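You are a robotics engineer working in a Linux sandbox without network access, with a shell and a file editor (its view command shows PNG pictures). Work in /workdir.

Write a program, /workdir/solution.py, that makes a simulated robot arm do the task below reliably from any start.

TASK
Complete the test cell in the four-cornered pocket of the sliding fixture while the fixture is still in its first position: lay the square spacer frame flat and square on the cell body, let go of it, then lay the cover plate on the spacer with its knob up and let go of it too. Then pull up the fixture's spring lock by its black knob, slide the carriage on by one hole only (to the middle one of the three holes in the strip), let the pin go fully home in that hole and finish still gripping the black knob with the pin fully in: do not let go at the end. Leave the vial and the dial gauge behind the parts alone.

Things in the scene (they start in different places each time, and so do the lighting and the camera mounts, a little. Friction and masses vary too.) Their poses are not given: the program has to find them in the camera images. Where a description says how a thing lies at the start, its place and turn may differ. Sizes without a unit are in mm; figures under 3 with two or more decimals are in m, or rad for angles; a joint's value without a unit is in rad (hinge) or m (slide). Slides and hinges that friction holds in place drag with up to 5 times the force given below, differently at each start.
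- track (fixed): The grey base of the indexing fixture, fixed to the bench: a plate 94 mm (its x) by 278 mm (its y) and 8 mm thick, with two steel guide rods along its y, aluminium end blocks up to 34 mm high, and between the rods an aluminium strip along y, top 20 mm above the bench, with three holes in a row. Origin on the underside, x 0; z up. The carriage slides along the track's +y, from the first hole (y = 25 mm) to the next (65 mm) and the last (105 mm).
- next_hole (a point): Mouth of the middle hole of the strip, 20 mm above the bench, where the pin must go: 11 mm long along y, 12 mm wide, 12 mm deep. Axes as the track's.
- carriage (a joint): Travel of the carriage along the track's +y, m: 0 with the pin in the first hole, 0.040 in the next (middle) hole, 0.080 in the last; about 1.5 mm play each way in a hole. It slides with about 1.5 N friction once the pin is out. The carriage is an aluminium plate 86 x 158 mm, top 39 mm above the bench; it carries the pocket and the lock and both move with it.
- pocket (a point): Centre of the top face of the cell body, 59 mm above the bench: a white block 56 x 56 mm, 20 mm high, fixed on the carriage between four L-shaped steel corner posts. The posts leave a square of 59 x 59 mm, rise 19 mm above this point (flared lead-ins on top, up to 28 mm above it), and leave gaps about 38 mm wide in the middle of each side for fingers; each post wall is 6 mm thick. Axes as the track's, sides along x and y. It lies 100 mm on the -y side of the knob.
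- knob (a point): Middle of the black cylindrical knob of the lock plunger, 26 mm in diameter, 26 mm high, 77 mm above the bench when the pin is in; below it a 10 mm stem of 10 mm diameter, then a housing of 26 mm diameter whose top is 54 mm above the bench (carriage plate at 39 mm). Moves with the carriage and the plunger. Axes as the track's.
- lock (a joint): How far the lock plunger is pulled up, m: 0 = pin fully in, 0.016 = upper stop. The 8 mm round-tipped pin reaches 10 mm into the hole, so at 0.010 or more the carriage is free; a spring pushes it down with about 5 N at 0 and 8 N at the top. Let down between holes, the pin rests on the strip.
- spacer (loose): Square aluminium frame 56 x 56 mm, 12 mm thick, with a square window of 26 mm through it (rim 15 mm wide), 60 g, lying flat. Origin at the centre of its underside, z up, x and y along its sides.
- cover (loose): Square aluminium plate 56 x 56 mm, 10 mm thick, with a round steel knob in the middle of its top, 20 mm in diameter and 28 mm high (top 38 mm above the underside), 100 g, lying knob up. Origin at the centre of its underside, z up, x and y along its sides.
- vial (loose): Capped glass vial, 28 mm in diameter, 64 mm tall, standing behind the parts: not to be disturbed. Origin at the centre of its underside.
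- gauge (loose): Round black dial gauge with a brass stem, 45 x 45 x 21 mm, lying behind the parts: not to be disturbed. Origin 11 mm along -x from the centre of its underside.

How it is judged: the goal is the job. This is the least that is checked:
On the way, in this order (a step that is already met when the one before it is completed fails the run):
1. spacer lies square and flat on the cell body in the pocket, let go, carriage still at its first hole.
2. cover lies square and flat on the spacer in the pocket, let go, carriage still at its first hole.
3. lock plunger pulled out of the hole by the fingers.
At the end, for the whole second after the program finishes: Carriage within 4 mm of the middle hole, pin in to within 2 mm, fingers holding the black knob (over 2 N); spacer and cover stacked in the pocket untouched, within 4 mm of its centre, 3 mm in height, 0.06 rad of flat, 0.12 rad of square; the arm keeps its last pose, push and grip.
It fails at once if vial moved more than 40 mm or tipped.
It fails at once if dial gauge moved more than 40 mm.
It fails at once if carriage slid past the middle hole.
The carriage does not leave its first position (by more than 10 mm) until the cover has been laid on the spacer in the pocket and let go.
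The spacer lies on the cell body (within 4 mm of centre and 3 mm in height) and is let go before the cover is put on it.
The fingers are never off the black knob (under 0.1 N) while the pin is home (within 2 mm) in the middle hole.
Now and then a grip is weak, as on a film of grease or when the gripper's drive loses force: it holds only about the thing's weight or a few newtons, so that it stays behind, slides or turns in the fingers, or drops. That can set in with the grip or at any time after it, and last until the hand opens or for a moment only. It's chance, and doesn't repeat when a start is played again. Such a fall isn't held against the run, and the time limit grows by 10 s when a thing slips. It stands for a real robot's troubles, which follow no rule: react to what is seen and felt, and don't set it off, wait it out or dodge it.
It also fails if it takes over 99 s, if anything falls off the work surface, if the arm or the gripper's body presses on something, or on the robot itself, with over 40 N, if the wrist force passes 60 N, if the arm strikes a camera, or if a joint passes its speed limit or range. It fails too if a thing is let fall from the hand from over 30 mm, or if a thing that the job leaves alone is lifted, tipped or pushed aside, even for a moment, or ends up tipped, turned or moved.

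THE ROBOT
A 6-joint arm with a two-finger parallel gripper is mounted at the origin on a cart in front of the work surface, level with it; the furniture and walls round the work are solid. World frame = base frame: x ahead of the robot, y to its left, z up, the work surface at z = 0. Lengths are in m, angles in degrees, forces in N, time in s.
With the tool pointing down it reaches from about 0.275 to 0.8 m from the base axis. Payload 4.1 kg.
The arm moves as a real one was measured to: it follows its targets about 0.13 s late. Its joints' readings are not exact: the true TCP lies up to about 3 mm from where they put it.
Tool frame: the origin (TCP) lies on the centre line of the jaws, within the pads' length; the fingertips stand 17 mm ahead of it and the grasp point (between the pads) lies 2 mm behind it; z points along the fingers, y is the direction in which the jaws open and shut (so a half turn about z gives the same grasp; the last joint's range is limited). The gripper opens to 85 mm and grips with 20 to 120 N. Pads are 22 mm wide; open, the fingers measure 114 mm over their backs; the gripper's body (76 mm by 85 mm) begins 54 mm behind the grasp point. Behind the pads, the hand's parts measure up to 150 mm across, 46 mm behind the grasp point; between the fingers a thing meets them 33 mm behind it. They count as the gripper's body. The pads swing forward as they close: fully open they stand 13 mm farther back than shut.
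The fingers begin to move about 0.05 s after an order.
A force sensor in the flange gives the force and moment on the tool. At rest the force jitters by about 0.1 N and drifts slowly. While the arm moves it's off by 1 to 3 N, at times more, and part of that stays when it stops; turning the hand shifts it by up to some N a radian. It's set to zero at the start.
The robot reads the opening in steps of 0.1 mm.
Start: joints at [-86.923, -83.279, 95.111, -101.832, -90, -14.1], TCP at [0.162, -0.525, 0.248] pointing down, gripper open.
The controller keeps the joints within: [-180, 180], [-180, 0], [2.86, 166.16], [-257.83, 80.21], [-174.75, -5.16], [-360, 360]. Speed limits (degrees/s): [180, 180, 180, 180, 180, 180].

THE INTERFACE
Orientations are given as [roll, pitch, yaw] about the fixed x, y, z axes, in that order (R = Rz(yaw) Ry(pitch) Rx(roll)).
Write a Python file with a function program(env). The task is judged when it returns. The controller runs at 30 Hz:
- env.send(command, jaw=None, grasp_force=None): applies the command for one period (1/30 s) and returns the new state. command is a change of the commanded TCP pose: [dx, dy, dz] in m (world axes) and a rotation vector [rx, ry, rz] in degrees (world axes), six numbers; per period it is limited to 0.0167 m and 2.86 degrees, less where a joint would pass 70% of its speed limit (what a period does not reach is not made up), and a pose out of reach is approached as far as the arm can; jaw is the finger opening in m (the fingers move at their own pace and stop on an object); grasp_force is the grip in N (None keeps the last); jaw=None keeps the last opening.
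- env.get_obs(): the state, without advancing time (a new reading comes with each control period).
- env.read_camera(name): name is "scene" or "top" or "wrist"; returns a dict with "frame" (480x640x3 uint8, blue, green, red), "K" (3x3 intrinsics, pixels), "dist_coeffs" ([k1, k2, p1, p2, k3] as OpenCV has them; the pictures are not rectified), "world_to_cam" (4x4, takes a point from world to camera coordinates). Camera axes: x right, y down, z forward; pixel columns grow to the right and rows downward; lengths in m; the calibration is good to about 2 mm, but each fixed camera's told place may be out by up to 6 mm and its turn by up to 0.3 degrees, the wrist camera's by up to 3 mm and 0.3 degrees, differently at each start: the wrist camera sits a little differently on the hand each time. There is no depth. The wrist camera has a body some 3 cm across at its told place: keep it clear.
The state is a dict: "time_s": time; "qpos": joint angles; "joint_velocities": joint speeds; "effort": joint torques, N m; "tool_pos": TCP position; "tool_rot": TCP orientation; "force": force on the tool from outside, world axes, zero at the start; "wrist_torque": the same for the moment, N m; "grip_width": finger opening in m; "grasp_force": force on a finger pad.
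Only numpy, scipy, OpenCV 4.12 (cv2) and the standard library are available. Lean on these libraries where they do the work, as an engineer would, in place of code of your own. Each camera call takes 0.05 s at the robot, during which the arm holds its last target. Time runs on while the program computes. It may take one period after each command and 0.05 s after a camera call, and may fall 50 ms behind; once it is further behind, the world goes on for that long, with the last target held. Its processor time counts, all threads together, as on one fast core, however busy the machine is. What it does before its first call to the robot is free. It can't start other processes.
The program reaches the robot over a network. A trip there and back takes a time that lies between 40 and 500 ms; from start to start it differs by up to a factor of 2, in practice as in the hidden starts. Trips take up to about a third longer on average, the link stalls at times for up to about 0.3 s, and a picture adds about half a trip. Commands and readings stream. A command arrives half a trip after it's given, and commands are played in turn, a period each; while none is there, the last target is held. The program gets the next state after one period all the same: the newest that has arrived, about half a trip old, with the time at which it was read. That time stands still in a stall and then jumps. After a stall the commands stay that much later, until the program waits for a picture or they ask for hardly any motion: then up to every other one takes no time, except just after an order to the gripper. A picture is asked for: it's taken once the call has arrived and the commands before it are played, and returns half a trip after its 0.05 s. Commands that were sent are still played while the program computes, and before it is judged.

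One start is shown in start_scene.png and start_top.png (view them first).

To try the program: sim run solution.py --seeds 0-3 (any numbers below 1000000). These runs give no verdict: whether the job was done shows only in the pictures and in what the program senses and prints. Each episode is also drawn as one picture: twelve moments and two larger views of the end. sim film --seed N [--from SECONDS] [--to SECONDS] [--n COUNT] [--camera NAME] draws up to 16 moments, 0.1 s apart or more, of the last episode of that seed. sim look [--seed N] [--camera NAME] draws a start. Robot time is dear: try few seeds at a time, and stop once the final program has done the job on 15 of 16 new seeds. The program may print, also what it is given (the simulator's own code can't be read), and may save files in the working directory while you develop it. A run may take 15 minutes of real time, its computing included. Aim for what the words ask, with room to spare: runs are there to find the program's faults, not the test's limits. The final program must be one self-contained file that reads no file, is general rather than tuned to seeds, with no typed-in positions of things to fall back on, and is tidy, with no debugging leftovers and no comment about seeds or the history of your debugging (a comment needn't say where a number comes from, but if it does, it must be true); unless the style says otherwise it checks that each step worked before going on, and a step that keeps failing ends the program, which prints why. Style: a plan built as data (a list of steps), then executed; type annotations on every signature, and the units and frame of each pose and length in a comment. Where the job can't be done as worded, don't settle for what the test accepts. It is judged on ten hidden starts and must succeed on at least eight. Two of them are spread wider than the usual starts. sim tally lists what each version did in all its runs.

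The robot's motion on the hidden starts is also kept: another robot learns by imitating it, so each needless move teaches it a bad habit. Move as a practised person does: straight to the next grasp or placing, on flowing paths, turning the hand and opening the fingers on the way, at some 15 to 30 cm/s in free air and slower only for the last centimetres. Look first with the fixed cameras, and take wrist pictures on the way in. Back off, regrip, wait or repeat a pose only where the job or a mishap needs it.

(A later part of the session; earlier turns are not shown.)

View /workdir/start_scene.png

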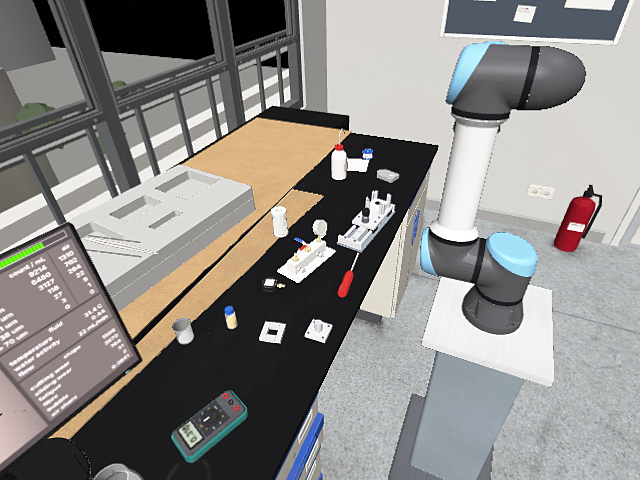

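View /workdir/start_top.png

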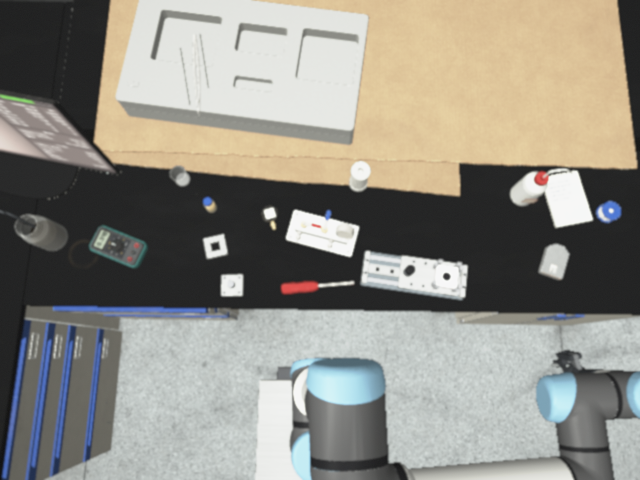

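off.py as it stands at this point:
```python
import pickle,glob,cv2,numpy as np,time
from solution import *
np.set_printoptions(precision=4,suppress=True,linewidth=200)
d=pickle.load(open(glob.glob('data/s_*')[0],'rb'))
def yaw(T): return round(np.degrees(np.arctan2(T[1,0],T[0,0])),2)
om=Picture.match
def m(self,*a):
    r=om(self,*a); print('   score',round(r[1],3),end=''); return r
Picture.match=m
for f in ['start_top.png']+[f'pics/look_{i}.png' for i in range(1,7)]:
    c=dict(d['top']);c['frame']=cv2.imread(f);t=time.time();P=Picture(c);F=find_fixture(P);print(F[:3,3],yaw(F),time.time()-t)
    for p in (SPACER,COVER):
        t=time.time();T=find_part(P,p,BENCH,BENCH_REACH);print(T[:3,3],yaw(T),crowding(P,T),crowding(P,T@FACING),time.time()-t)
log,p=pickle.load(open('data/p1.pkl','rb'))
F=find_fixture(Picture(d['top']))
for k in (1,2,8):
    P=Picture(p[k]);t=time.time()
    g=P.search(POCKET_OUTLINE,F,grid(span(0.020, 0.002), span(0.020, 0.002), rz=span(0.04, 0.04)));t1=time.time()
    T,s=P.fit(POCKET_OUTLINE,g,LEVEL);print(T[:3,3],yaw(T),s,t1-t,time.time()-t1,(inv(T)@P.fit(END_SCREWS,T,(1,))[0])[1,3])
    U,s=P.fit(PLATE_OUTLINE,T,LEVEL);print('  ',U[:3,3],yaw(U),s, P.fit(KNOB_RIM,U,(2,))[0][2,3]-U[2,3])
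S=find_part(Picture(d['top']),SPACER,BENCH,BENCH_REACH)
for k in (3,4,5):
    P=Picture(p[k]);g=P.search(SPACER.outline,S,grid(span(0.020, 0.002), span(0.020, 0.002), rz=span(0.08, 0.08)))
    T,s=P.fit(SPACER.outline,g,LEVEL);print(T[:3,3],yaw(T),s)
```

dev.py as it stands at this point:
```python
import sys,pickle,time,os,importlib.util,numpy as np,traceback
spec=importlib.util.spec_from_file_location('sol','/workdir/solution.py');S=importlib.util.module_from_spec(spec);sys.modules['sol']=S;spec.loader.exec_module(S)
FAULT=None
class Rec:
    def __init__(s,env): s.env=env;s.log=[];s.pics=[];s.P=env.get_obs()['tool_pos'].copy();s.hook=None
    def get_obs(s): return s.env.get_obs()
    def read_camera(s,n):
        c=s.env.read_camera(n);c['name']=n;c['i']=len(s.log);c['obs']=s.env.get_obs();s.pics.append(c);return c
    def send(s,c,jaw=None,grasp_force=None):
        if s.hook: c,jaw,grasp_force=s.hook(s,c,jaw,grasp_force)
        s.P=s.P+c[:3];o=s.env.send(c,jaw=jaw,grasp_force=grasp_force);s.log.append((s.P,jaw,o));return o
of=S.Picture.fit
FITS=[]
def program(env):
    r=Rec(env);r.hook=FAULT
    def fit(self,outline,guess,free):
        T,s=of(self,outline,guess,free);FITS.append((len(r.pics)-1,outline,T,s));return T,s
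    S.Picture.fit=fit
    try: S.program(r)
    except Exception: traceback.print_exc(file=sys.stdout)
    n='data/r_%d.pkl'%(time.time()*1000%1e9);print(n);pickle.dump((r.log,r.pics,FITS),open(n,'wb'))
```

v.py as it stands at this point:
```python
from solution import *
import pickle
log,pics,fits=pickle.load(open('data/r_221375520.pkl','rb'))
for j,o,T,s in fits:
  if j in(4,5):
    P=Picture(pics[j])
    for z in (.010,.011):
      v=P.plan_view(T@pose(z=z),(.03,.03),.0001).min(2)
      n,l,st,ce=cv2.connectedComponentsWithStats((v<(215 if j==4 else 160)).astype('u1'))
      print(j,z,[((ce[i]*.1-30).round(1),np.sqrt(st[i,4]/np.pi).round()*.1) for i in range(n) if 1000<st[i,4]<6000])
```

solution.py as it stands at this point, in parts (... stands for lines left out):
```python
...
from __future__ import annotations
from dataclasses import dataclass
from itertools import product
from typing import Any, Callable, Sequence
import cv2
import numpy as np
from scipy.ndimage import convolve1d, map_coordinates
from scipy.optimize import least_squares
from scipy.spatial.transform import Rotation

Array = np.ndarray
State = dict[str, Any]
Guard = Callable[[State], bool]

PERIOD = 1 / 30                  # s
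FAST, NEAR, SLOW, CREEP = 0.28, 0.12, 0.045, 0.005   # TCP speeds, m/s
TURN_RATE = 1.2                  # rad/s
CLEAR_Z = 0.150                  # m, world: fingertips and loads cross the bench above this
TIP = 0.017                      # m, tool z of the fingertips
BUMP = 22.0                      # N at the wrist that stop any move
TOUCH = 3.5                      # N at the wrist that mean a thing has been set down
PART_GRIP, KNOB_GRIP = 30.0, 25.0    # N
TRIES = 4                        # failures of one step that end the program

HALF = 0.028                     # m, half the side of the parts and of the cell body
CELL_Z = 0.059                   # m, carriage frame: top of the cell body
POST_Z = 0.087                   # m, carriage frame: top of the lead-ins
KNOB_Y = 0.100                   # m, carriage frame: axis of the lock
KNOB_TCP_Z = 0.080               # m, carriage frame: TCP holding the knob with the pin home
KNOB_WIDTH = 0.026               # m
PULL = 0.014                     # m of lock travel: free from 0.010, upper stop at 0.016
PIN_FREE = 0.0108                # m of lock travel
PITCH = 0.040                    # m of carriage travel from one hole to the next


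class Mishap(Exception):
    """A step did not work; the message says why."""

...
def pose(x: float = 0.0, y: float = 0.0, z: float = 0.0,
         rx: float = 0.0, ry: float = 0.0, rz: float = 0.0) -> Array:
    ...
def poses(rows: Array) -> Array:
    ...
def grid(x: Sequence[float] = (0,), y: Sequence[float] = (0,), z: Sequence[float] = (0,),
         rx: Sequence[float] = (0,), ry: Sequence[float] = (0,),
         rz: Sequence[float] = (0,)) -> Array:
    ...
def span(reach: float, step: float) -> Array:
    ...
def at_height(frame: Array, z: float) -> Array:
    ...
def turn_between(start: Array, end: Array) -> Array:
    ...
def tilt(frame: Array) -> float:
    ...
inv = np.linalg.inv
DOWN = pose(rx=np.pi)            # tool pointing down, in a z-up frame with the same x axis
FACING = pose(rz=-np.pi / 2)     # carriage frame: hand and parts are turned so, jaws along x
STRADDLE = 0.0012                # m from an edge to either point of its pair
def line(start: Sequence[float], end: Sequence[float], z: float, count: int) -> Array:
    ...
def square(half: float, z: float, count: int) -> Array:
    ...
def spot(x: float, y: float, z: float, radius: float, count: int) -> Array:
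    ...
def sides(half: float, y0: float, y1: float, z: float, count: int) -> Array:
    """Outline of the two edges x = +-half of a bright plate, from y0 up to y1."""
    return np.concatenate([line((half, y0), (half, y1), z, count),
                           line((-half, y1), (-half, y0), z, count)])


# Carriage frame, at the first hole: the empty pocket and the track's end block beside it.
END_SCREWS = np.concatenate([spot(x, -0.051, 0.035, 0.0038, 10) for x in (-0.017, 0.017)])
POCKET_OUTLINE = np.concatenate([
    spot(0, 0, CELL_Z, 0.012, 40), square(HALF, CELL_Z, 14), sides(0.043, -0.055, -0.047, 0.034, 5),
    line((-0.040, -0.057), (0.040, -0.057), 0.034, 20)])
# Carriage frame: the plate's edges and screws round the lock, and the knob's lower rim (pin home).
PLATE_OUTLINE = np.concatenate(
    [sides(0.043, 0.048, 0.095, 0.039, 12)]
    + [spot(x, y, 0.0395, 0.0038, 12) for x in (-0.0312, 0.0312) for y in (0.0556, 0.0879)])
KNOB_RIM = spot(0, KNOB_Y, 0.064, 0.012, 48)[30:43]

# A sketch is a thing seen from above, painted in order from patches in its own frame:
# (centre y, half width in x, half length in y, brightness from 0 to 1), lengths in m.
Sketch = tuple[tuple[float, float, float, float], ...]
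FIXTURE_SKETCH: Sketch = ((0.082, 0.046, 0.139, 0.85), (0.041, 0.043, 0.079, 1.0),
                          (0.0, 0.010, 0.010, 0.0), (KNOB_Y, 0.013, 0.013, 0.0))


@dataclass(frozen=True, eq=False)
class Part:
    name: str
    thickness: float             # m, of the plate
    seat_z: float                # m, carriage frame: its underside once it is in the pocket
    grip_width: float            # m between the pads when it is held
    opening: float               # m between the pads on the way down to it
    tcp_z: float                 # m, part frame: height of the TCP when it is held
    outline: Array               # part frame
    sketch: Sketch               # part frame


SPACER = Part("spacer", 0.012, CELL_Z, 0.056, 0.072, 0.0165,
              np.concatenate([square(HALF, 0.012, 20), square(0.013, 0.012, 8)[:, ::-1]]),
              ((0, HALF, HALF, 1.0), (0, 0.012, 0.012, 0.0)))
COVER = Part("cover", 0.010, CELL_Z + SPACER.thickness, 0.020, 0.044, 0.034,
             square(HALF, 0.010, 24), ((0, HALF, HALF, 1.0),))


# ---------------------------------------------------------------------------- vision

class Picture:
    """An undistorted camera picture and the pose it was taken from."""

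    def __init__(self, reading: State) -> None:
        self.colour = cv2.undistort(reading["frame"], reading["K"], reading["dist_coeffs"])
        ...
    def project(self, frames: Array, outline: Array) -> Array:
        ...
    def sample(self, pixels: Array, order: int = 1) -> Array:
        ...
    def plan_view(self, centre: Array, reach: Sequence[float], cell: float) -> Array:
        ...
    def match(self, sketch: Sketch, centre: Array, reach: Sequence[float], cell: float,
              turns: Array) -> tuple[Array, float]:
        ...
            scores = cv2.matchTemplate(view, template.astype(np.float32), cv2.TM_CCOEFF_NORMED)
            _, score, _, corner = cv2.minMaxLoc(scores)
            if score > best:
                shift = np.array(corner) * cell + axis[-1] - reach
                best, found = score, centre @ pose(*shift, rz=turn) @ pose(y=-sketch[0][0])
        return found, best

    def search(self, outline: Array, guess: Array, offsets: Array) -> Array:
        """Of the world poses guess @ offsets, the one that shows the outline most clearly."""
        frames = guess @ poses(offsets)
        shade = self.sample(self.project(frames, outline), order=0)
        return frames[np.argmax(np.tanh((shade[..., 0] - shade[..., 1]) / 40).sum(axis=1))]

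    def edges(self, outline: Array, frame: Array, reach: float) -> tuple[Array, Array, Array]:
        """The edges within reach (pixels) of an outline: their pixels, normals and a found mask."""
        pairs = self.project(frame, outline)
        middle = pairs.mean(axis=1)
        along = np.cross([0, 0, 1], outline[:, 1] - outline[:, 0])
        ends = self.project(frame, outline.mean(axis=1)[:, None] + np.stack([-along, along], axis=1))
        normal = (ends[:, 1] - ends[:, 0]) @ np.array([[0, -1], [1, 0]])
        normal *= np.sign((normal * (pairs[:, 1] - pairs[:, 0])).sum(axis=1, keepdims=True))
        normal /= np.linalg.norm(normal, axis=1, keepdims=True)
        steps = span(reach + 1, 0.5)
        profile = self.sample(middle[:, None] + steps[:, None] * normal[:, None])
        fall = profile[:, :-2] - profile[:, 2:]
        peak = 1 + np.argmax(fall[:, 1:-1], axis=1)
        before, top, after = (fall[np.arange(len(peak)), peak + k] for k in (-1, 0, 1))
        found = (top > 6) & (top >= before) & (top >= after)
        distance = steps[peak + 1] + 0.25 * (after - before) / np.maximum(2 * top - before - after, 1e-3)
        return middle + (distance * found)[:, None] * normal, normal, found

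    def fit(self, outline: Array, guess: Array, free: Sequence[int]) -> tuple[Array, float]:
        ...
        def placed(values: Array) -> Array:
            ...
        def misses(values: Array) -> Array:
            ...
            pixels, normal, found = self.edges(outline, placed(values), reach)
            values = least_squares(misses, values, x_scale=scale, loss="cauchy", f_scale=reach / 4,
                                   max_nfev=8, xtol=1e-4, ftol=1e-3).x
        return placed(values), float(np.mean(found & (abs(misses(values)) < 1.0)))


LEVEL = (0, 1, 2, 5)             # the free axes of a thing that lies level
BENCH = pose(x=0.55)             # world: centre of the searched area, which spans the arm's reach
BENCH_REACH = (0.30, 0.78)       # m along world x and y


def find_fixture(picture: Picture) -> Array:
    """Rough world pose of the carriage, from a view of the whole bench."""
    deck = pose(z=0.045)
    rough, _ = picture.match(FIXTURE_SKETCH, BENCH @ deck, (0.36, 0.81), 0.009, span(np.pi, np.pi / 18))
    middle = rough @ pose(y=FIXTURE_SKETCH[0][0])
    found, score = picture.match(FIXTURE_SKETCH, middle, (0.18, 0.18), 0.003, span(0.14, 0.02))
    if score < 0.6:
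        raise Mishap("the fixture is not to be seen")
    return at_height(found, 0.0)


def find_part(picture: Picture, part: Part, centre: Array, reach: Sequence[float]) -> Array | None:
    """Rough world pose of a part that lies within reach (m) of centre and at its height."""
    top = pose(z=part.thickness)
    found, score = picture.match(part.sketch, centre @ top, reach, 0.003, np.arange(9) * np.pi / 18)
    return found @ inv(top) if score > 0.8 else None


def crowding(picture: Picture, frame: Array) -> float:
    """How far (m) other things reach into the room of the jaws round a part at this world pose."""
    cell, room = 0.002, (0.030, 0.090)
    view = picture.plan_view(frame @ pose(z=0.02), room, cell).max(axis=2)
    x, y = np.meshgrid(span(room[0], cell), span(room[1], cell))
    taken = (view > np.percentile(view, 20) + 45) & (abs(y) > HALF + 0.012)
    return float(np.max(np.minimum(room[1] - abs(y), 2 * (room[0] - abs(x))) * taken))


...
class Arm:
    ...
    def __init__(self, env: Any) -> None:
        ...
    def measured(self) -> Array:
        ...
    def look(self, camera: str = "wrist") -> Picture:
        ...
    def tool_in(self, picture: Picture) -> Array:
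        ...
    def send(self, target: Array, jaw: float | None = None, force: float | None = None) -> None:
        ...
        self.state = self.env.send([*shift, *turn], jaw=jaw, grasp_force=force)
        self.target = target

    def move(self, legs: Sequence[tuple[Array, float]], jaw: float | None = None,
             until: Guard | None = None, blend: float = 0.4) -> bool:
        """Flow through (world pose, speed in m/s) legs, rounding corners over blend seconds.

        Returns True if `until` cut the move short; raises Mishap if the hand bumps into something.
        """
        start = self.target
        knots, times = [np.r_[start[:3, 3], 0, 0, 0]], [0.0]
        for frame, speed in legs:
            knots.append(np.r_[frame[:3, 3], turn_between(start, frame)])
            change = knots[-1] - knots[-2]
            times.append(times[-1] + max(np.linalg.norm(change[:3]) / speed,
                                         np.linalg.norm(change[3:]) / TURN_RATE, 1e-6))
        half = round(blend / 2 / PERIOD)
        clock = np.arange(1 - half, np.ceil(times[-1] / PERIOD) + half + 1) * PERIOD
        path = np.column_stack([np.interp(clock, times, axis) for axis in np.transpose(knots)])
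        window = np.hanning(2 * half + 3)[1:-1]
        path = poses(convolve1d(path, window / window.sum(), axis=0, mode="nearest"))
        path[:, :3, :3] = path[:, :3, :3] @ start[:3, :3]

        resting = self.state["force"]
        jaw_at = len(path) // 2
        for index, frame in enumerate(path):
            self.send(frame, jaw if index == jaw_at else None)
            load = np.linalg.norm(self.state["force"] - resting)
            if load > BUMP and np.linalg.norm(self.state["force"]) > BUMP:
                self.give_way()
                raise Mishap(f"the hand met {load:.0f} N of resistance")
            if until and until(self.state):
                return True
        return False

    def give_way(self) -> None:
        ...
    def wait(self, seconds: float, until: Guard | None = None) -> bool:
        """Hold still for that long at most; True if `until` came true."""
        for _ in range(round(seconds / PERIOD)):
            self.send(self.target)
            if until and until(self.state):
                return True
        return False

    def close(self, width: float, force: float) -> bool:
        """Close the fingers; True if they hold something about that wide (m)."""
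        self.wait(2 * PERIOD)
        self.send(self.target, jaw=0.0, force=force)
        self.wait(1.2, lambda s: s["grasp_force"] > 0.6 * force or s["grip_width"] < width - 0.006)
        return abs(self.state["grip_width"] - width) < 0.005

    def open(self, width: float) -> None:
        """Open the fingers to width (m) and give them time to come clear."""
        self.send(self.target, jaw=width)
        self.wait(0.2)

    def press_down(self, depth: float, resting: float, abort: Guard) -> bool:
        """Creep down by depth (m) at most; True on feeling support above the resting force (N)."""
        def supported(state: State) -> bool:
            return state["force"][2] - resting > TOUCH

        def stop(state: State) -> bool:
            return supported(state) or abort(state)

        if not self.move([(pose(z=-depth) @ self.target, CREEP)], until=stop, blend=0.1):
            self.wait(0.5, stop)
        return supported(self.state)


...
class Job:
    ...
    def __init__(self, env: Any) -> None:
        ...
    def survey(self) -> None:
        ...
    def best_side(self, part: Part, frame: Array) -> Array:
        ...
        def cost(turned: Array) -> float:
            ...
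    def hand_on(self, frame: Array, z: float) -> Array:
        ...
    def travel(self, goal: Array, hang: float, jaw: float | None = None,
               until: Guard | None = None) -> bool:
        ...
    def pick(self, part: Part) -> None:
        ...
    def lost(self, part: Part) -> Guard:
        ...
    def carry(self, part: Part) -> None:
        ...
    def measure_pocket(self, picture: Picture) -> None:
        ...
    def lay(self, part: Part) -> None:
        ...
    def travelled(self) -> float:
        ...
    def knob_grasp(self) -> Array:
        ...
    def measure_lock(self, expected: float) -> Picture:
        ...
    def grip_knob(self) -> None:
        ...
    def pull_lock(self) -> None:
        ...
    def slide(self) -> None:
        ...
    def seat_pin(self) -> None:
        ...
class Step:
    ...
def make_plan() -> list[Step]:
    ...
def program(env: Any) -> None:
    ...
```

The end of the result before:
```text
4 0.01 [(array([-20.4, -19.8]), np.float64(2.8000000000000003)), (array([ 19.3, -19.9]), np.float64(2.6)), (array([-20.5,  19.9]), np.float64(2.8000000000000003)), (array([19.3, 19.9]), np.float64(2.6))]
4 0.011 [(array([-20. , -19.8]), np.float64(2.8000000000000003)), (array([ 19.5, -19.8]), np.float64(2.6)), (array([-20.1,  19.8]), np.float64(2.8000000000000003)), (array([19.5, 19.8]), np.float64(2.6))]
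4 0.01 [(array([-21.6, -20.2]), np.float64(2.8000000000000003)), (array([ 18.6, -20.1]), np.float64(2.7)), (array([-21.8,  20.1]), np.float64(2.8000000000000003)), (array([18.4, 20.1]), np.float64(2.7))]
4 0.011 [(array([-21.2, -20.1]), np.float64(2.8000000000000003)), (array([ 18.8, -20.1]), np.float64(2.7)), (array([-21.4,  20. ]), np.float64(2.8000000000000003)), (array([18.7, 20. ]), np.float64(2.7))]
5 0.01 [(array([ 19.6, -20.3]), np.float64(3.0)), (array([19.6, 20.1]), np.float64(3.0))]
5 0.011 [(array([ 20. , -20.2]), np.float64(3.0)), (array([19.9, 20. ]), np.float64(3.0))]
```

```bash
cd /workdir; python3 - <<'E'
s=open('solution.py').read()
def rep(a,b):
    global s
    assert s.count(a)==1,(a,s.count(a)); s=s.replace(a,b)
rep("PART_GRIP, KNOB_GRIP = 30.0, 25.0","PART_GRIP, KNOB_GRIP = 30.0, 22.0")
rep("0.28, 0.12, 0.045, 0.005","0.28, 0.12, 0.045, 0.004")
rep("PIN_FREE = 0.0108                # m of lock travel","PIN_FREE = 0.0115                # m of lock travel at which the slide may begin")
rep("KNOB_RIM = spot(0, KNOB_Y, 0.064, 0.012, 48)[30:43]","KNOB_RIM = spot(0, KNOB_Y, 0.0678, 0.012, 48)[30:43]")
rep('''    outline: Array               # part frame
    sketch: Sketch               # part frame
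''','''    rim: Array                   # part frame: outline of the plate
    marks: Array                 # part frame: outline of what tells it from the other part
    hidden_x: float              # m, part frame: the fingers hide the outline behind this
    sketch: Sketch               # part frame

    @property
    def outline(self) -> Array:
        return np.concatenate([self.rim, self.marks])
''')
a=s.index('SPACER = Part(');b=s.index('# ---------------------------------------------------------------------------- vision')
s=s[:a]+'''SPACER = Part(name="spacer", thickness=0.012, seat_z=CELL_Z, grip_width=0.056, opening=0.072,
              tcp_z=0.0165, rim=square(HALF, 0.012, 20), marks=square(0.013, 0.012, 10)[:, ::-1],
              hidden_x=-0.030, sketch=((0, HALF, HALF, 1.0), (0, 0.012, 0.012, 0.0)))
COVER = Part(name="cover", thickness=0.010, seat_z=CELL_Z + SPACER.thickness, grip_width=0.020,
             opening=0.048, tcp_z=0.034, rim=square(HALF, 0.010, 20),
             marks=np.concatenate([spot(x, y, 0.011, 0.003, 10) for x, y in product((-0.02, 0.02), repeat=2)]),
             hidden_x=-0.004, sketch=((0, HALF, HALF, 1.0),))


'''+s[b:]
a=s.index('    def search(');b=s.index('    def edges(')
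s=s[:a]+'''    def contrast(self, outline: Array, frames: Array) -> Array:
        """How clearly (at most 1) the outline shows at each of the world poses."""
        scores = []
        for batch in np.array_split(frames, 1 + len(frames) // 2000):
            shade = self.sample(self.project(batch, outline), order=0)
            scores.append(np.tanh((shade[..., 0] - shade[..., 1]) / 40).mean(axis=1))
        return np.concatenate(scores)

    def search(self, outline: Array, guess: Array, offsets: Array) -> Array:
        """Of the world poses guess @ offsets, the one that shows the outline most clearly."""
        frames = guess @ poses(offsets)
        return frames[np.argmax(self.contrast(outline, frames))]

'''+s[b:]
a=s.index('    def fit(');b=s.index('BENCH = pose')
s=s[:a]+'''    def seen(self, outline: Array, frame: Array) -> float:
        """The share of an outline that has an edge where the world pose puts it."""
        return float(np.mean(self.edges(outline, frame, 1.5)[2]))

    def fit(self, outline: Array, guess: Array, free: Sequence[int]) -> Array:
        """Refine a world pose in the free axes: 0 to 5 as in pose(), 6 for the glare in pixels."""
        def spread(values: Array) -> Array:
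            offset = np.zeros(7)
            offset[list(free)] = values
            return offset

        def misses(values: Array) -> Array:
            *offset, glare = spread(values)
            middle = self.project(guess @ pose(*offset), outline).mean(axis=1)
            return np.append((((middle - pixels) * normal).sum(axis=1) + glare) * found, glare)

        values = np.zeros(len(free))
        scale = np.array([0.001] * 3 + [0.02] * 3 + [1.0])[list(free)]
        for reach in (4.0, 2.5, 2.0):
            pixels, normal, found = self.edges(outline, guess @ pose(*spread(values)[:6]), reach)
            values = least_squares(misses, values, x_scale=scale, loss="cauchy", f_scale=reach / 4,
                                   max_nfev=10, xtol=1e-4, ftol=1e-3).x
        return guess @ pose(*spread(values)[:6])


# Free axes for Picture.fit(). Glare is how far bright faces seem to spread over their edges.
FLAT, LEVEL, ANY_WAY = (0, 1, 5, 6), (0, 1, 2, 5, 6), (0, 1, 2, 3, 4, 5, 6)
'''+s[b:]
rep("if score < 0.6:","if score < 0.55:")
rep("if score > 0.8 else None","if score > 0.7 else None")
rep('''def crowding(''','''def shows(picture: Picture, part: Part, frame: Array) -> bool:
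    """Whether a wrist picture shows this part, and not the other one, at a world pose."""
    return picture.seen(part.rim, frame) > 0.45 and picture.seen(part.marks, frame) > 0.55


def is_seated(picture: Picture, part: Part, carriage: Array) -> bool:
    """Whether a wrist picture shows the part on its seat in the pocket (carriage: world pose)."""
    seat = carriage @ pose(z=part.seat_z)
    guess = picture.search(part.outline, seat, grid(span(0.002, 0.001), span(0.002, 0.001)))
    found = picture.fit(part.outline, guess, LEVEL)
    return bool(np.all(abs(inv(seat) @ found)[:3, 3] < 0.003) and picture.seen(part.outline, found) > 0.3)


def hunt(picture: Picture, part: Part, centre: Array, carriage: Array) -> Array | None:
    """World pose of a fallen part, which may lie raised or aslant, near a world pose on the bench."""
    def in_cell(frames: Array) -> Array:
        """The cell body with its dark disc looks much like the spacer."""
        return np.linalg.norm((inv(carriage @ pose(z=CELL_Z - 0.012)) @ frames)[..., :3, 3], axis=-1) < 0.011

    middle = part.outline.mean(axis=1, keepdims=True)
    loose = (middle + (part.outline - middle) * 2.2)[::3]
    frames = centre @ poses(grid(span(0.11, 0.005), span(0.11, 0.005), np.arange(5) * 0.022,
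                                 rz=np.arange(8) * np.pi / 16))
    scores = picture.contrast(loose, frames) * ~in_cell(frames)
    slants = grid(span(0.004, 0.002), span(0.004, 0.002), span(0.008, 0.008),
                  span(0.45, 0.15), span(0.45, 0.15), span(0.07, 0.07))
    best, best_score = None, 0.0
    for _ in range(6):
        rough = frames[np.argmax(scores)]
        scores[np.linalg.norm(frames[:, :3, 3] - rough[:3, 3], axis=1) < 0.015] = -1
        found = picture.fit(part.outline, picture.search(part.outline[::2], rough, slants), ANY_WAY)
        score = picture.seen(part.outline, found)
        if score > best_score and shows(picture, part, found) and not in_cell(found):
            best, best_score = found, score
    if best is not None and best[2, 3] < 0.007 and tilt(best) < 0.12:
        return pose(*best[:2, 3], rz=np.arctan2(best[1, 0], best[0, 0]))
    return best


def crowding(''')
rep('''        Returns True if `until` cut the move short; raises Mishap if the hand bumps into something.
''','''        The fingers go to jaw (m) halfway. Returns True if `until` cut the move short, and raises
        Mishap if the hand bumps into something.
''')
rep('''        resting = self.state["force"]
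        jaw_at = len(path) // 2
''','''        resting = self.state["force"]
''')
rep("jaw if index == jaw_at else None","jaw if index == len(path) // 2 else None")
a=s.index('    def close(');b=s.index('    def open(')
s=s[:a]+'''    def holds(self, width: float) -> bool:
        """Whether the fingers are closed on something about that wide (m)."""
        return abs(self.state["grip_width"] - width) < 0.005

    def close(self, width: float, force: float) -> bool:
        """Close the fingers with that force (N); True on a firm grip of something that wide (m)."""
        def firm(state: State) -> bool:
            return state["grasp_force"] > 0.6 * force and self.holds(width)

        self.wait(2 * PERIOD)
        self.send(self.target, jaw=0.0, force=force)
        self.wait(1.2, lambda state: firm(state) or state["grip_width"] < width - 0.005)
        return firm(self.state)

'''+s[b:]
rep('''        self.send(self.target, jaw=width)
        self.wait(0.2)''','''        gap = abs(width - self.state["grip_width"])
        self.send(self.target, jaw=width)
        self.wait(0.07 + gap / FINGER_SPEED)''')
rep("TURN_RATE = 1.2 ","FINGER_SPEED = 0.15              # m/s of opening\nTURN_RATE = 1.2 ")
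a=s.index('    def press_down(')
s=s[:a]+'''    def press_down(self, depth: float, resting: float) -> bool:
        """Creep down by depth (m) at most; True on feeling support over the resting z force (N)."""
        def supported(state: State) -> bool:
            return state["force"][2] - resting > TOUCH

        return (self.move([(pose(z=-depth) @ self.target, CREEP)], until=supported, blend=0.1)
                or self.wait(0.5, supported))


# ---------------------------------------------------------------------------- the job

class Job:
    """What is known about the scene, and the actions that the plan is made of."""

    def __init__(self, env: Any) -> None:
        self.arm = Arm(env)
        self.home = self.arm.target                 # world pose that leaves the top view clear
        self.overview: Picture | None = None
        self.carriage = np.eye(4)                   # world pose, as last seen
        self.first_hole: Array | None = None        # world pose of the carriage at travel 0
        self.lock = 0.0                             # m of lock travel, as last seen
        self.lying: dict[Part, Array] = {}          # world poses of the loose parts, where known
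        self.seated: set[Part] = set()
        self.in_hand: Part | None = None
        self.held = np.eye(4)                       # tool frame: pose of the part in the hand
        self.taken_from = np.eye(4)                 # world pose where it was picked up
        self.jaw_centre = 0.0                       # m, tool y where the camera sees the jaws meet
        self.resting = 0.0                          # N, world z: wrist force before the knob is gripped

    def hand_on(self, frame: Array, z: float) -> Array:
        """World pose of the tool with its jaws centred z (m) above a z-up world pose."""
        return frame @ pose(z=z) @ DOWN @ pose(y=-self.jaw_centre)

    def over_carriage(self, y: float, z: float) -> Array:
        """World pose of the tool over the carriage's centre line, at y and z (m) in its frame."""
        return self.hand_on(self.carriage @ pose(y=y) @ FACING, z)

    def travel(self, goal: Array, hang: float, jaw: float | None = None,
               until: Guard | None = None) -> bool:
        """Go to a world pose over the clutter, with a load that hangs that far (m) under the TCP."""
        here = self.arm.target
        cruise = CLEAR_Z + hang
        way = goal[:3, 3] - here[:3, 3]
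        distance = np.linalg.norm(way[:2])
        route = []
        if here[2, 3] < cruise - 0.02 and distance > 0.02:
            route.append(at_height(here, cruise if distance > 0.06 else max(goal[2, 3], here[2, 3])))
        middle = here[:2, 3] + way[:2] / 2
        if np.linalg.norm(middle) < 0.36 and distance > 0.3:        # swing round the robot's base
            halfway = pose(0, 0, 0, *turn_between(here, goal) / 2) @ here
            halfway[:3, 3] = *middle * 0.38 / np.linalg.norm(middle), max(cruise, here[2, 3] + way[2] / 2)
            route.append(halfway)
        if goal[2, 3] < cruise and distance > 0.06:
            route.append(at_height(pose(*-way[:2] / distance * 0.03) @ goal, cruise))
        return self.arm.move([(frame, FAST) for frame in (*route, goal)], jaw, until, blend=0.55)

    # ---- parts

    def survey(self) -> None:
        """Find the fixture and both parts with the top camera."""
        self.overview = self.arm.look("top")
        self.carriage = find_fixture(self.overview)
        for part in (SPACER, COVER):
            found = find_part(self.overview, part)
            if found is None:
                raise Mishap(f"the {part.name} is not to be seen")
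            self.lying[part] = found

    def is_laid(self, part: Part) -> bool:
        return part in self.seated

    def is_taken(self, part: Part) -> bool:
        return self.in_hand is part or self.is_laid(part)

    def is_located(self, part: Part) -> bool:
        return part in self.lying or self.is_taken(part)

    def find_again(self, part: Part) -> None:
        """Look for a part that has gone astray: first under the hand, then on the whole bench."""
        below = at_height(pose(*self.arm.target[:3, 3]), 0.0)
        at_pocket = np.linalg.norm((inv(self.carriage) @ below)[:2, 3]) < 0.13
        lookout = self.over_carriage(0.035, 0.19) if at_pocket else at_height(self.arm.target, 0.19)
        self.arm.open(part.opening)
        self.travel(lookout, TIP)
        picture = self.arm.look()
        if at_pocket and self.first_hole is not None and is_seated(picture, part, self.carriage):
            self.seated.add(part)
            return
        found = hunt(picture, part, at_height(pose(*lookout[:3, 3]), 0.0), self.carriage)
        if found is None:
            self.travel(self.home, TIP)
            self.overview = self.arm.look("top")
            found = find_part(self.overview, part)
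        if found is None:
            raise Mishap(f"the {part.name} is nowhere to be seen lying face up")
        self.lying[part] = found

    def best_side(self, frame: Array) -> Array:
        """A part's world pose, turned by quarters for room to grip, level jaws and little turning."""
        def cost(turned: Array) -> float:
            turn = np.linalg.norm(turn_between(self.carriage @ FACING, turned))
            return turn + 10 * (turn > 2.0) + 60 * crowding(self.overview, turned) + 5 * abs(turned[2, 1])

        return min((frame @ pose(rz=k * np.pi / 2) for k in range(4)), key=cost)

    def pick(self, part: Part) -> None:
        """Go to a part, measure it on the way down and grip it."""
        rough = self.best_side(self.lying.pop(part))
        self.travel(self.hand_on(rough, part.tcp_z + 0.075), TIP, part.opening)
        picture = self.arm.look()
        guess = picture.search(part.outline, rough,
                               grid(span(0.022, 0.002), span(0.022, 0.002), rz=span(0.08, 0.08)))
        on_bench = rough[2, 3] < 0.001 and tilt(rough) < 0.001
        found = picture.fit(part.outline, guess, LEVEL if on_bench else ANY_WAY)
        if not shows(picture, part, found):
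            raise Mishap(f"the {part.name} is not where it was expected")
        if on_bench:
            found = picture.fit(part.outline, at_height(found, 0.0), FLAT)
        grasp = self.hand_on(found, part.tcp_z)
        self.arm.move([(grasp @ pose(z=-0.035), 0.2), (grasp, NEAR)], blend=0.33)
        if not self.arm.close(part.grip_width, PART_GRIP):
            if self.arm.holds(part.grip_width):
                self.arm.open(part.opening)
                if self.arm.close(part.grip_width, PART_GRIP):
                    print(f"gripped the {part.name} anew, as the first grip was weak")
            if not self.arm.holds(part.grip_width):
                raise Mishap(f"the fingers did not close on the {part.name}")
        self.in_hand, self.held, self.taken_from = part, inv(grasp) @ found, found

    def empty_handed(self, state: State) -> bool:
        return state["grip_width"] < self.in_hand.grip_width - 0.005

    def check_hold(self) -> None:
        if self.empty_handed(self.arm.state):
            name, self.in_hand = self.in_hand.name, None
            raise Mishap(f"the {name} slipped out of the fingers")

    def let_go(self) -> None:
        self.arm.open(self.in_hand.opening)
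        self.in_hand = None

    def carry(self, part: Part) -> None:
        """Bring the part to just short of the pocket, where the camera sees both, and measure."""
        self.travel(self.over_carriage(0.045, 0.135 + part.tcp_z), part.tcp_z, until=self.empty_handed)
        self.check_hold()
        picture = self.arm.look()
        self.check_hold()
        if self.first_hole is None:
            self.measure_pocket(picture)
        if not (self.measure_held(picture, part) and self.fingers_fit(part)):
            self.put_back()
            raise Mishap(f"the {part.name} had shifted too far in the fingers and was put down")

    def measure_pocket(self, picture: Picture) -> None:
        guess = picture.search(POCKET_OUTLINE, self.carriage,
                               grid(span(0.022, 0.002), span(0.022, 0.002), rz=span(0.04, 0.04)))
        found = picture.fit(POCKET_OUTLINE, guess, LEVEL)
        if picture.seen(POCKET_OUTLINE, found) < 0.55:
            raise Mishap("the pocket is not to be seen")
        self.carriage, self.first_hole = found, picture.fit(END_SCREWS, found, (1,))

    def measure_held(self, picture: Picture, part: Part) -> bool:
        """See how the part sits in the hand; False if it is not recognised."""
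        tool = self.arm.tool_in(picture)
        outline = part.outline[part.outline[:, :, 0].mean(axis=1) > part.hidden_x]
        guess = picture.search(outline, tool @ self.held,
                               grid(span(0.006, 0.0015), span(0.0045, 0.0015), span(0.006, 0.003)))
        found = picture.fit(outline, guess, LEVEL)
        free = picture.fit(outline, found, ANY_WAY)
        if picture.seen(outline, found) < 0.75 or np.linalg.norm(turn_between(found, free)) > 0.05:
            slips = grid(span(0.016, 0.002), (0,), span(0.016, 0.002), ry=span(0.6, 0.06))
            guess = tool @ pose(y=(inv(tool) @ found)[1, 3] - self.held[1, 3]) @ self.held
            slipped = picture.fit(outline, picture.search(outline, guess, slips), ANY_WAY)
            found = max((found, free, slipped), key=lambda frame: picture.misfit(outline, frame))
        if picture.seen(outline, found) < 0.6:
            return False
        self.held = inv(tool) @ found
        if part is SPACER:
            self.jaw_centre = self.held[1, 3]
        return True

    def seat_pose(self, part: Part) -> Array:
        """World pose of the tool that puts the held part on its seat."""
        return self.carriage @ pose(z=part.seat_z) @ FACING @ inv(self.held)

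    def fingers_fit(self, part: Part) -> bool:
        """Whether the fingers will keep to the gaps between the posts when the part is seated."""
        tool = inv(self.carriage) @ self.seat_pose(part)
        finger = np.array([(tool @ pose(z=z))[:3, 3] for z in np.linspace(TIP, TIP - 0.03, 7)])
        return tilt(tool) < 0.35 and bool(np.all((finger[:, 2] > POST_Z) | (abs(finger[:, 1]) < 0.007)))

    def put_back(self) -> None:
        """Set the held part down where it was taken from."""
        part = self.in_hand
        grasp = self.hand_on(self.taken_from, part.tcp_z)
        self.travel(pose(z=0.03) @ grasp, part.tcp_z + 0.015, until=self.empty_handed)
        self.check_hold()
        resting = self.arm.state["force"][2]
        self.arm.move([(pose(z=0.002) @ grasp, 0.015)], until=lambda state: state["force"][2] > resting + 5)
        self.let_go()

    def lay(self, part: Part) -> None:
        """Lower the part between the posts until it is felt to rest, and let go."""
        def height() -> float:
            """Of the part's underside over its seat (m), going by the arm."""
            return self.arm.state["tool_pos"][2] - seat[2, 3]

        def stop(state: State) -> bool:
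            return self.empty_handed(state) or (height() < posts + 0.01 and state["force"][2] > resting + 8)

        seat = self.seat_pose(part)
        posts = POST_Z - part.seat_z
        resting = self.arm.state["force"][2]
        stopped = self.arm.move([(pose(z=posts + 0.025) @ seat, 0.18), (pose(z=posts + 0.002) @ seat, NEAR),
                                 (pose(z=0.0005) @ seat, SLOW)], until=stop, blend=0.33)
        self.check_hold()
        if stopped:
            self.arm.give_way()
            if height() > 0.006:
                raise Mishap(f"the {part.name} caught on the posts")
        landed = (stopped or self.arm.press_down(0.0035, resting)) and abs(height()) < 0.003
        print('DBG land',height())
        self.let_go()
        if not landed:
            raise Mishap(f"the {part.name} was not felt to land on its seat")
        self.seated.add(part)

    # ---- lock

    def travelled(self) -> float:
        """Travel of the carriage (m) as last seen."""
        return float((inv(self.first_hole) @ self.carriage)[1, 3])

    def is_indexed(self) -> bool:
        """Whether the pin has entered the middle hole with the fingers on the knob."""
        return abs(self.travelled() - PITCH) < 0.004 and self.lock < 0.008 and self.arm.holds(KNOB_WIDTH)

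    def measure_lock(self) -> Picture:
        """See where the carriage and the plunger are."""
        picture = self.arm.look()
        guess = picture.search(PLATE_OUTLINE, self.first_hole,
                               grid(span(0.002, 0.001), np.arange(-0.004, PITCH + 0.012, 0.001)))
        found = picture.fit(PLATE_OUTLINE, guess, (0, 1, 2, 6))
        if picture.seen(PLATE_OUTLINE, found) < 0.6:
            raise Mishap("the carriage is not to be seen")
        rim = picture.search(KNOB_RIM, found, grid(z=np.arange(-0.003, 0.019, 0.001)))
        self.carriage, self.lock = found, picture.fit(KNOB_RIM, rim, (2,))[2, 3] - found[2, 3]
        print('DBG lock %.1f %.1f'%(self.travelled()*1e3,self.lock*1e3),self.arm.state['force'].round(1))
        return picture

    def inspect(self) -> None:
        """On the way to the knob, check the stack and measure the lock."""
        view = self.over_carriage(0.080, 0.135)
        self.arm.move([(at_height(self.arm.target, view[2, 3]), 0.2), (view, 0.2)])
        if not is_seated(self.measure_lock(), COVER, self.carriage):
            self.seated.discard(COVER)
            raise Mishap("the cover does not lie on the spacer")

    def grip_knob(self) -> None:
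        """Grip the knob, coming from above it or, after a slip, from beside it."""
        if self.arm.state["grip_width"] < KNOB_WIDTH + 0.01:
            self.arm.wait(0.15)
            self.measure_lock()
            if self.is_indexed():
                return
            self.arm.open(COVER.opening)
            self.measure_lock()
        grasp = self.over_carriage(KNOB_Y, KNOB_TCP_Z + self.lock)
        above = at_height(grasp, (grasp[2, 3] + self.arm.target[2, 3]) / 2)
        self.arm.move([(above, 0.16), (grasp, NEAR)], blend=0.33)
        self.resting = self.arm.state["force"][2]
        if not self.arm.close(KNOB_WIDTH, KNOB_GRIP):
            raise Mishap("the fingers have no firm grip of the knob")

    def move_knob(self, shift: Array) -> None:
        """Move the gripped knob by shift (m, world axes) and see what came of it."""
        self.arm.move([(pose(*shift) @ self.arm.target, SLOW)], blend=0.27,
                      until=lambda _: not self.arm.holds(KNOB_WIDTH))
        self.arm.wait(0.1)
        self.measure_lock()
        if not self.arm.holds(KNOB_WIDTH):
            raise Mishap("the knob slipped out of the fingers")

    def pull_lock(self) -> None:
        self.move_knob(np.array([0, 0, PULL - self.lock]))
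        if self.lock < PIN_FREE:
            raise Mishap(f"the plunger came up by {self.lock * 1000:.0f} mm only")

    def slide(self) -> None:
        for _ in range(2):
            self.move_knob(self.first_hole[:3, 1] * (PITCH - self.travelled()))
            if abs(self.travelled() - PITCH) < 0.0017 or self.is_indexed():
                return
            if self.lock < PIN_FREE:
                break
        raise Mishap(f"the carriage stopped at {self.travelled() * 1000:.0f} mm")

    def seat_pin(self) -> None:
        """Let the pin down until it is felt to be home, and keep hold of the knob."""
        self.arm.move([(pose(z=-max(0.0, self.lock - 0.0005)) @ self.arm.target, 0.03)], blend=0.27)
        self.arm.press_down(0.003, self.resting - 2.0)
        self.measure_lock()
        if not (self.is_indexed() and self.lock < 0.0015):
            raise Mishap(f"the pin is {self.lock * 1000:.0f} mm out, at {self.travelled() * 1000:.0f} mm")
        if self.arm.state["grasp_force"] < 2.0:
            raise Mishap("the pin is home, but the grip on the knob is under 2 N")


# ---------------------------------------------------------------------------- the plan

@dataclass(frozen=True)
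class Step:
    name: str
    action: Callable[..., None]                     # raises Mishap if its check fails
    back_to: str                                    # the step to go on from after a mishap
    skip_if: Callable[..., bool] | None = None      # true when there is nothing left to do
    arguments: tuple[Part, ...] = ()


def stacking(part: Part) -> list[Step]:
    find = f"find the {part.name} again"
    return [Step(find, Job.find_again, find, Job.is_located, (part,)),
            Step(f"pick up the {part.name}", Job.pick, find, Job.is_taken, (part,)),
            Step(f"carry the {part.name}", Job.carry, find, Job.is_laid, (part,)),
            Step(f"lay the {part.name}", Job.lay, find, Job.is_laid, (part,))]


PLAN = [
    Step("survey the bench", Job.survey, "survey the bench"),
    *stacking(SPACER),
    *stacking(COVER),
    Step("inspect the stack", Job.inspect, "find the cover again"),
    Step("grip the knob", Job.grip_knob, "grip the knob", Job.is_indexed),
    Step("pull the lock", Job.pull_lock, "grip the knob", Job.is_indexed),
    Step("slide the carriage", Job.slide, "grip the knob", Job.is_indexed),
    Step("seat the pin", Job.seat_pin, "grip the knob"),
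]


def program(env: Any) -> None:
    job = Job(env)
    names = [step.name for step in PLAN]
    failures = dict.fromkeys(names, 0)
    index = 0
    while index < len(PLAN):
        step = PLAN[index]
        index += 1
        if step.skip_if and step.skip_if(job, *step.arguments):
            continue
        try:
            step.action(job, *step.arguments)
            print(f"{job.arm.state['time_s']:5.1f} s  {step.name}: done")
        except Mishap as mishap:
            print(f"{job.arm.state['time_s']:5.1f} s  {step.name}: {mishap}")
            failures[step.name] += 1
            if failures[step.name] == TRIES:
                print(f"Giving up: '{step.name}' failed {TRIES} times, last because {mishap}.")
                return
            index = names.index(step.back_to)
    print(f"Finished: carriage at {job.travelled() * 1000:.1f} mm, pin {job.lock * 1000:.1f} mm out, "
          f"grip {job.arm.state['grasp_force']:.0f} N.")
'''
rep('''def find_part(picture: Picture, part: Part, centre: Array, reach: Sequence[float]) -> Array | None:
    """Rough world pose of a part that lies within reach (m) of centre and at its height."""''','''def find_part(picture: Picture, part: Part) -> Array | None:
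    """Rough world pose of a part that lies flat on the bench, from a view of the whole bench."""''')
rep("centre @ top, reach, 0.003","BENCH @ top, BENCH_REACH, 0.003")
rep('''    def seen(self, outline: Array, frame: Array) -> float:
        """The share of an outline that has an edge where the world pose puts it."""
        return float(np.mean(self.edges(outline, frame, 1.5)[2]))
''','''    def seen(self, outline: Array, frame: Array, within: float = 1.5) -> float:
        """The share of an outline that has an edge within some pixels of where a world pose puts it."""
        pixels, _, found = self.edges(outline, frame, 2.0)
        miss = np.linalg.norm(pixels - self.project(frame, outline).mean(axis=1), axis=1)
        return float(np.mean(found & (miss < within)))
''')
rep("picture.misfit(outline, frame)","picture.seen(outline, frame, 0.6)")
open('solution.py','w').write(s)
d=open('dev.py').read()
d=d.replace("T,s=of(self,outline,guess,free);FITS.append((len(r.pics)-1,outline,T,s));return T,s","T=of(self,outline,guess,free);FITS.append((len(r.pics)-1,outline,T,self.seen(outline,T)));return T")
open('dev.py','w').write(d)
E
cat > off.py <<'E'
from solution import *
import pickle,time
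np.set_printoptions(precision=1,suppress=True,linewidth=200)
log,pics,fits=pickle.load(open('data/r_221375520.pkl','rb'))
car=[T for j,o,T,s in fits if j==3][1]
def f(T): return None if T is None else (T[:3,3]*1000,round(np.degrees(tilt(T)),1))
for k in (2,3,4,5,6):
    P=Picture(pics[k]);print(k,[is_seated(P,p,car) for p in (SPACER,COVER)])
    for p in (SPACER,COVER):
        t=time.time();T=hunt(P,p,pose(*pics[k]['obs']['tool_pos'][:2]),car);print('  ',p.name,f(T),round(time.time()-t,2), T is not None and (P.seen(p.rim,T),P.seen(p.marks,T)))
for k in range(6,11):
    P=Picture(pics[k]);g=[T for j,o,T,s in fits if j==k][0];T=P.fit(PLATE_OUTLINE,g,(0,1,2,6));print(f(T),P.seen(PLATE_OUTLINE,T),1000*(P.fit(KNOB_RIM,P.search(KNOB_RIM,T,grid(z=np.arange(-0.003, 0.019, 0.001))),(2,))[2,3]-T[2,3]))
E
OMP_NUM_THREADS=1 python3 off.py
```

```text
2 [False, False]
   spacer (array([381.5, 374.2,   0. ]), np.float64(0.0)) 0.52 (1.0, 1.0)
   cover (array([488.9, 276.3,   0. ]), np.float64(0.0)) 0.52 (1.0, 0.95)
3 [False, False]
   spacer None 0.54 False
   cover None 0.5 False
4 [False, False]
   spacer None 0.52 False
   cover (array([491.7, 277.2,   0. ]), np.float64(0.0)) 0.49 (0.75, 1.0)
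5 [True, False]
   spacer None 0.49 False
   cover None 0.5 False
6 [False, True]
   spacer None 0.48 False
   cover None 0.49 False
(array([ 546.6, -340.1,   -0.6]), np.float64(0.0)) 1.0 -0.21808099929345195
(array([ 546.6, -340.1,   -0. ]), np.float64(0.0)) 1.0 -0.5892877031436822
(array([ 546.6, -340.1,   -0.2]), np.float64(0.0)) 1.0 11.950830374032234
(array([ 536.3, -303.5,   -0.2]), np.float64(0.0)) 1.0 13.217780350346578
(array([ 536. , -302.6,   -0.2]), np.float64(0.0)) 1.0 -0.535238718728857
```

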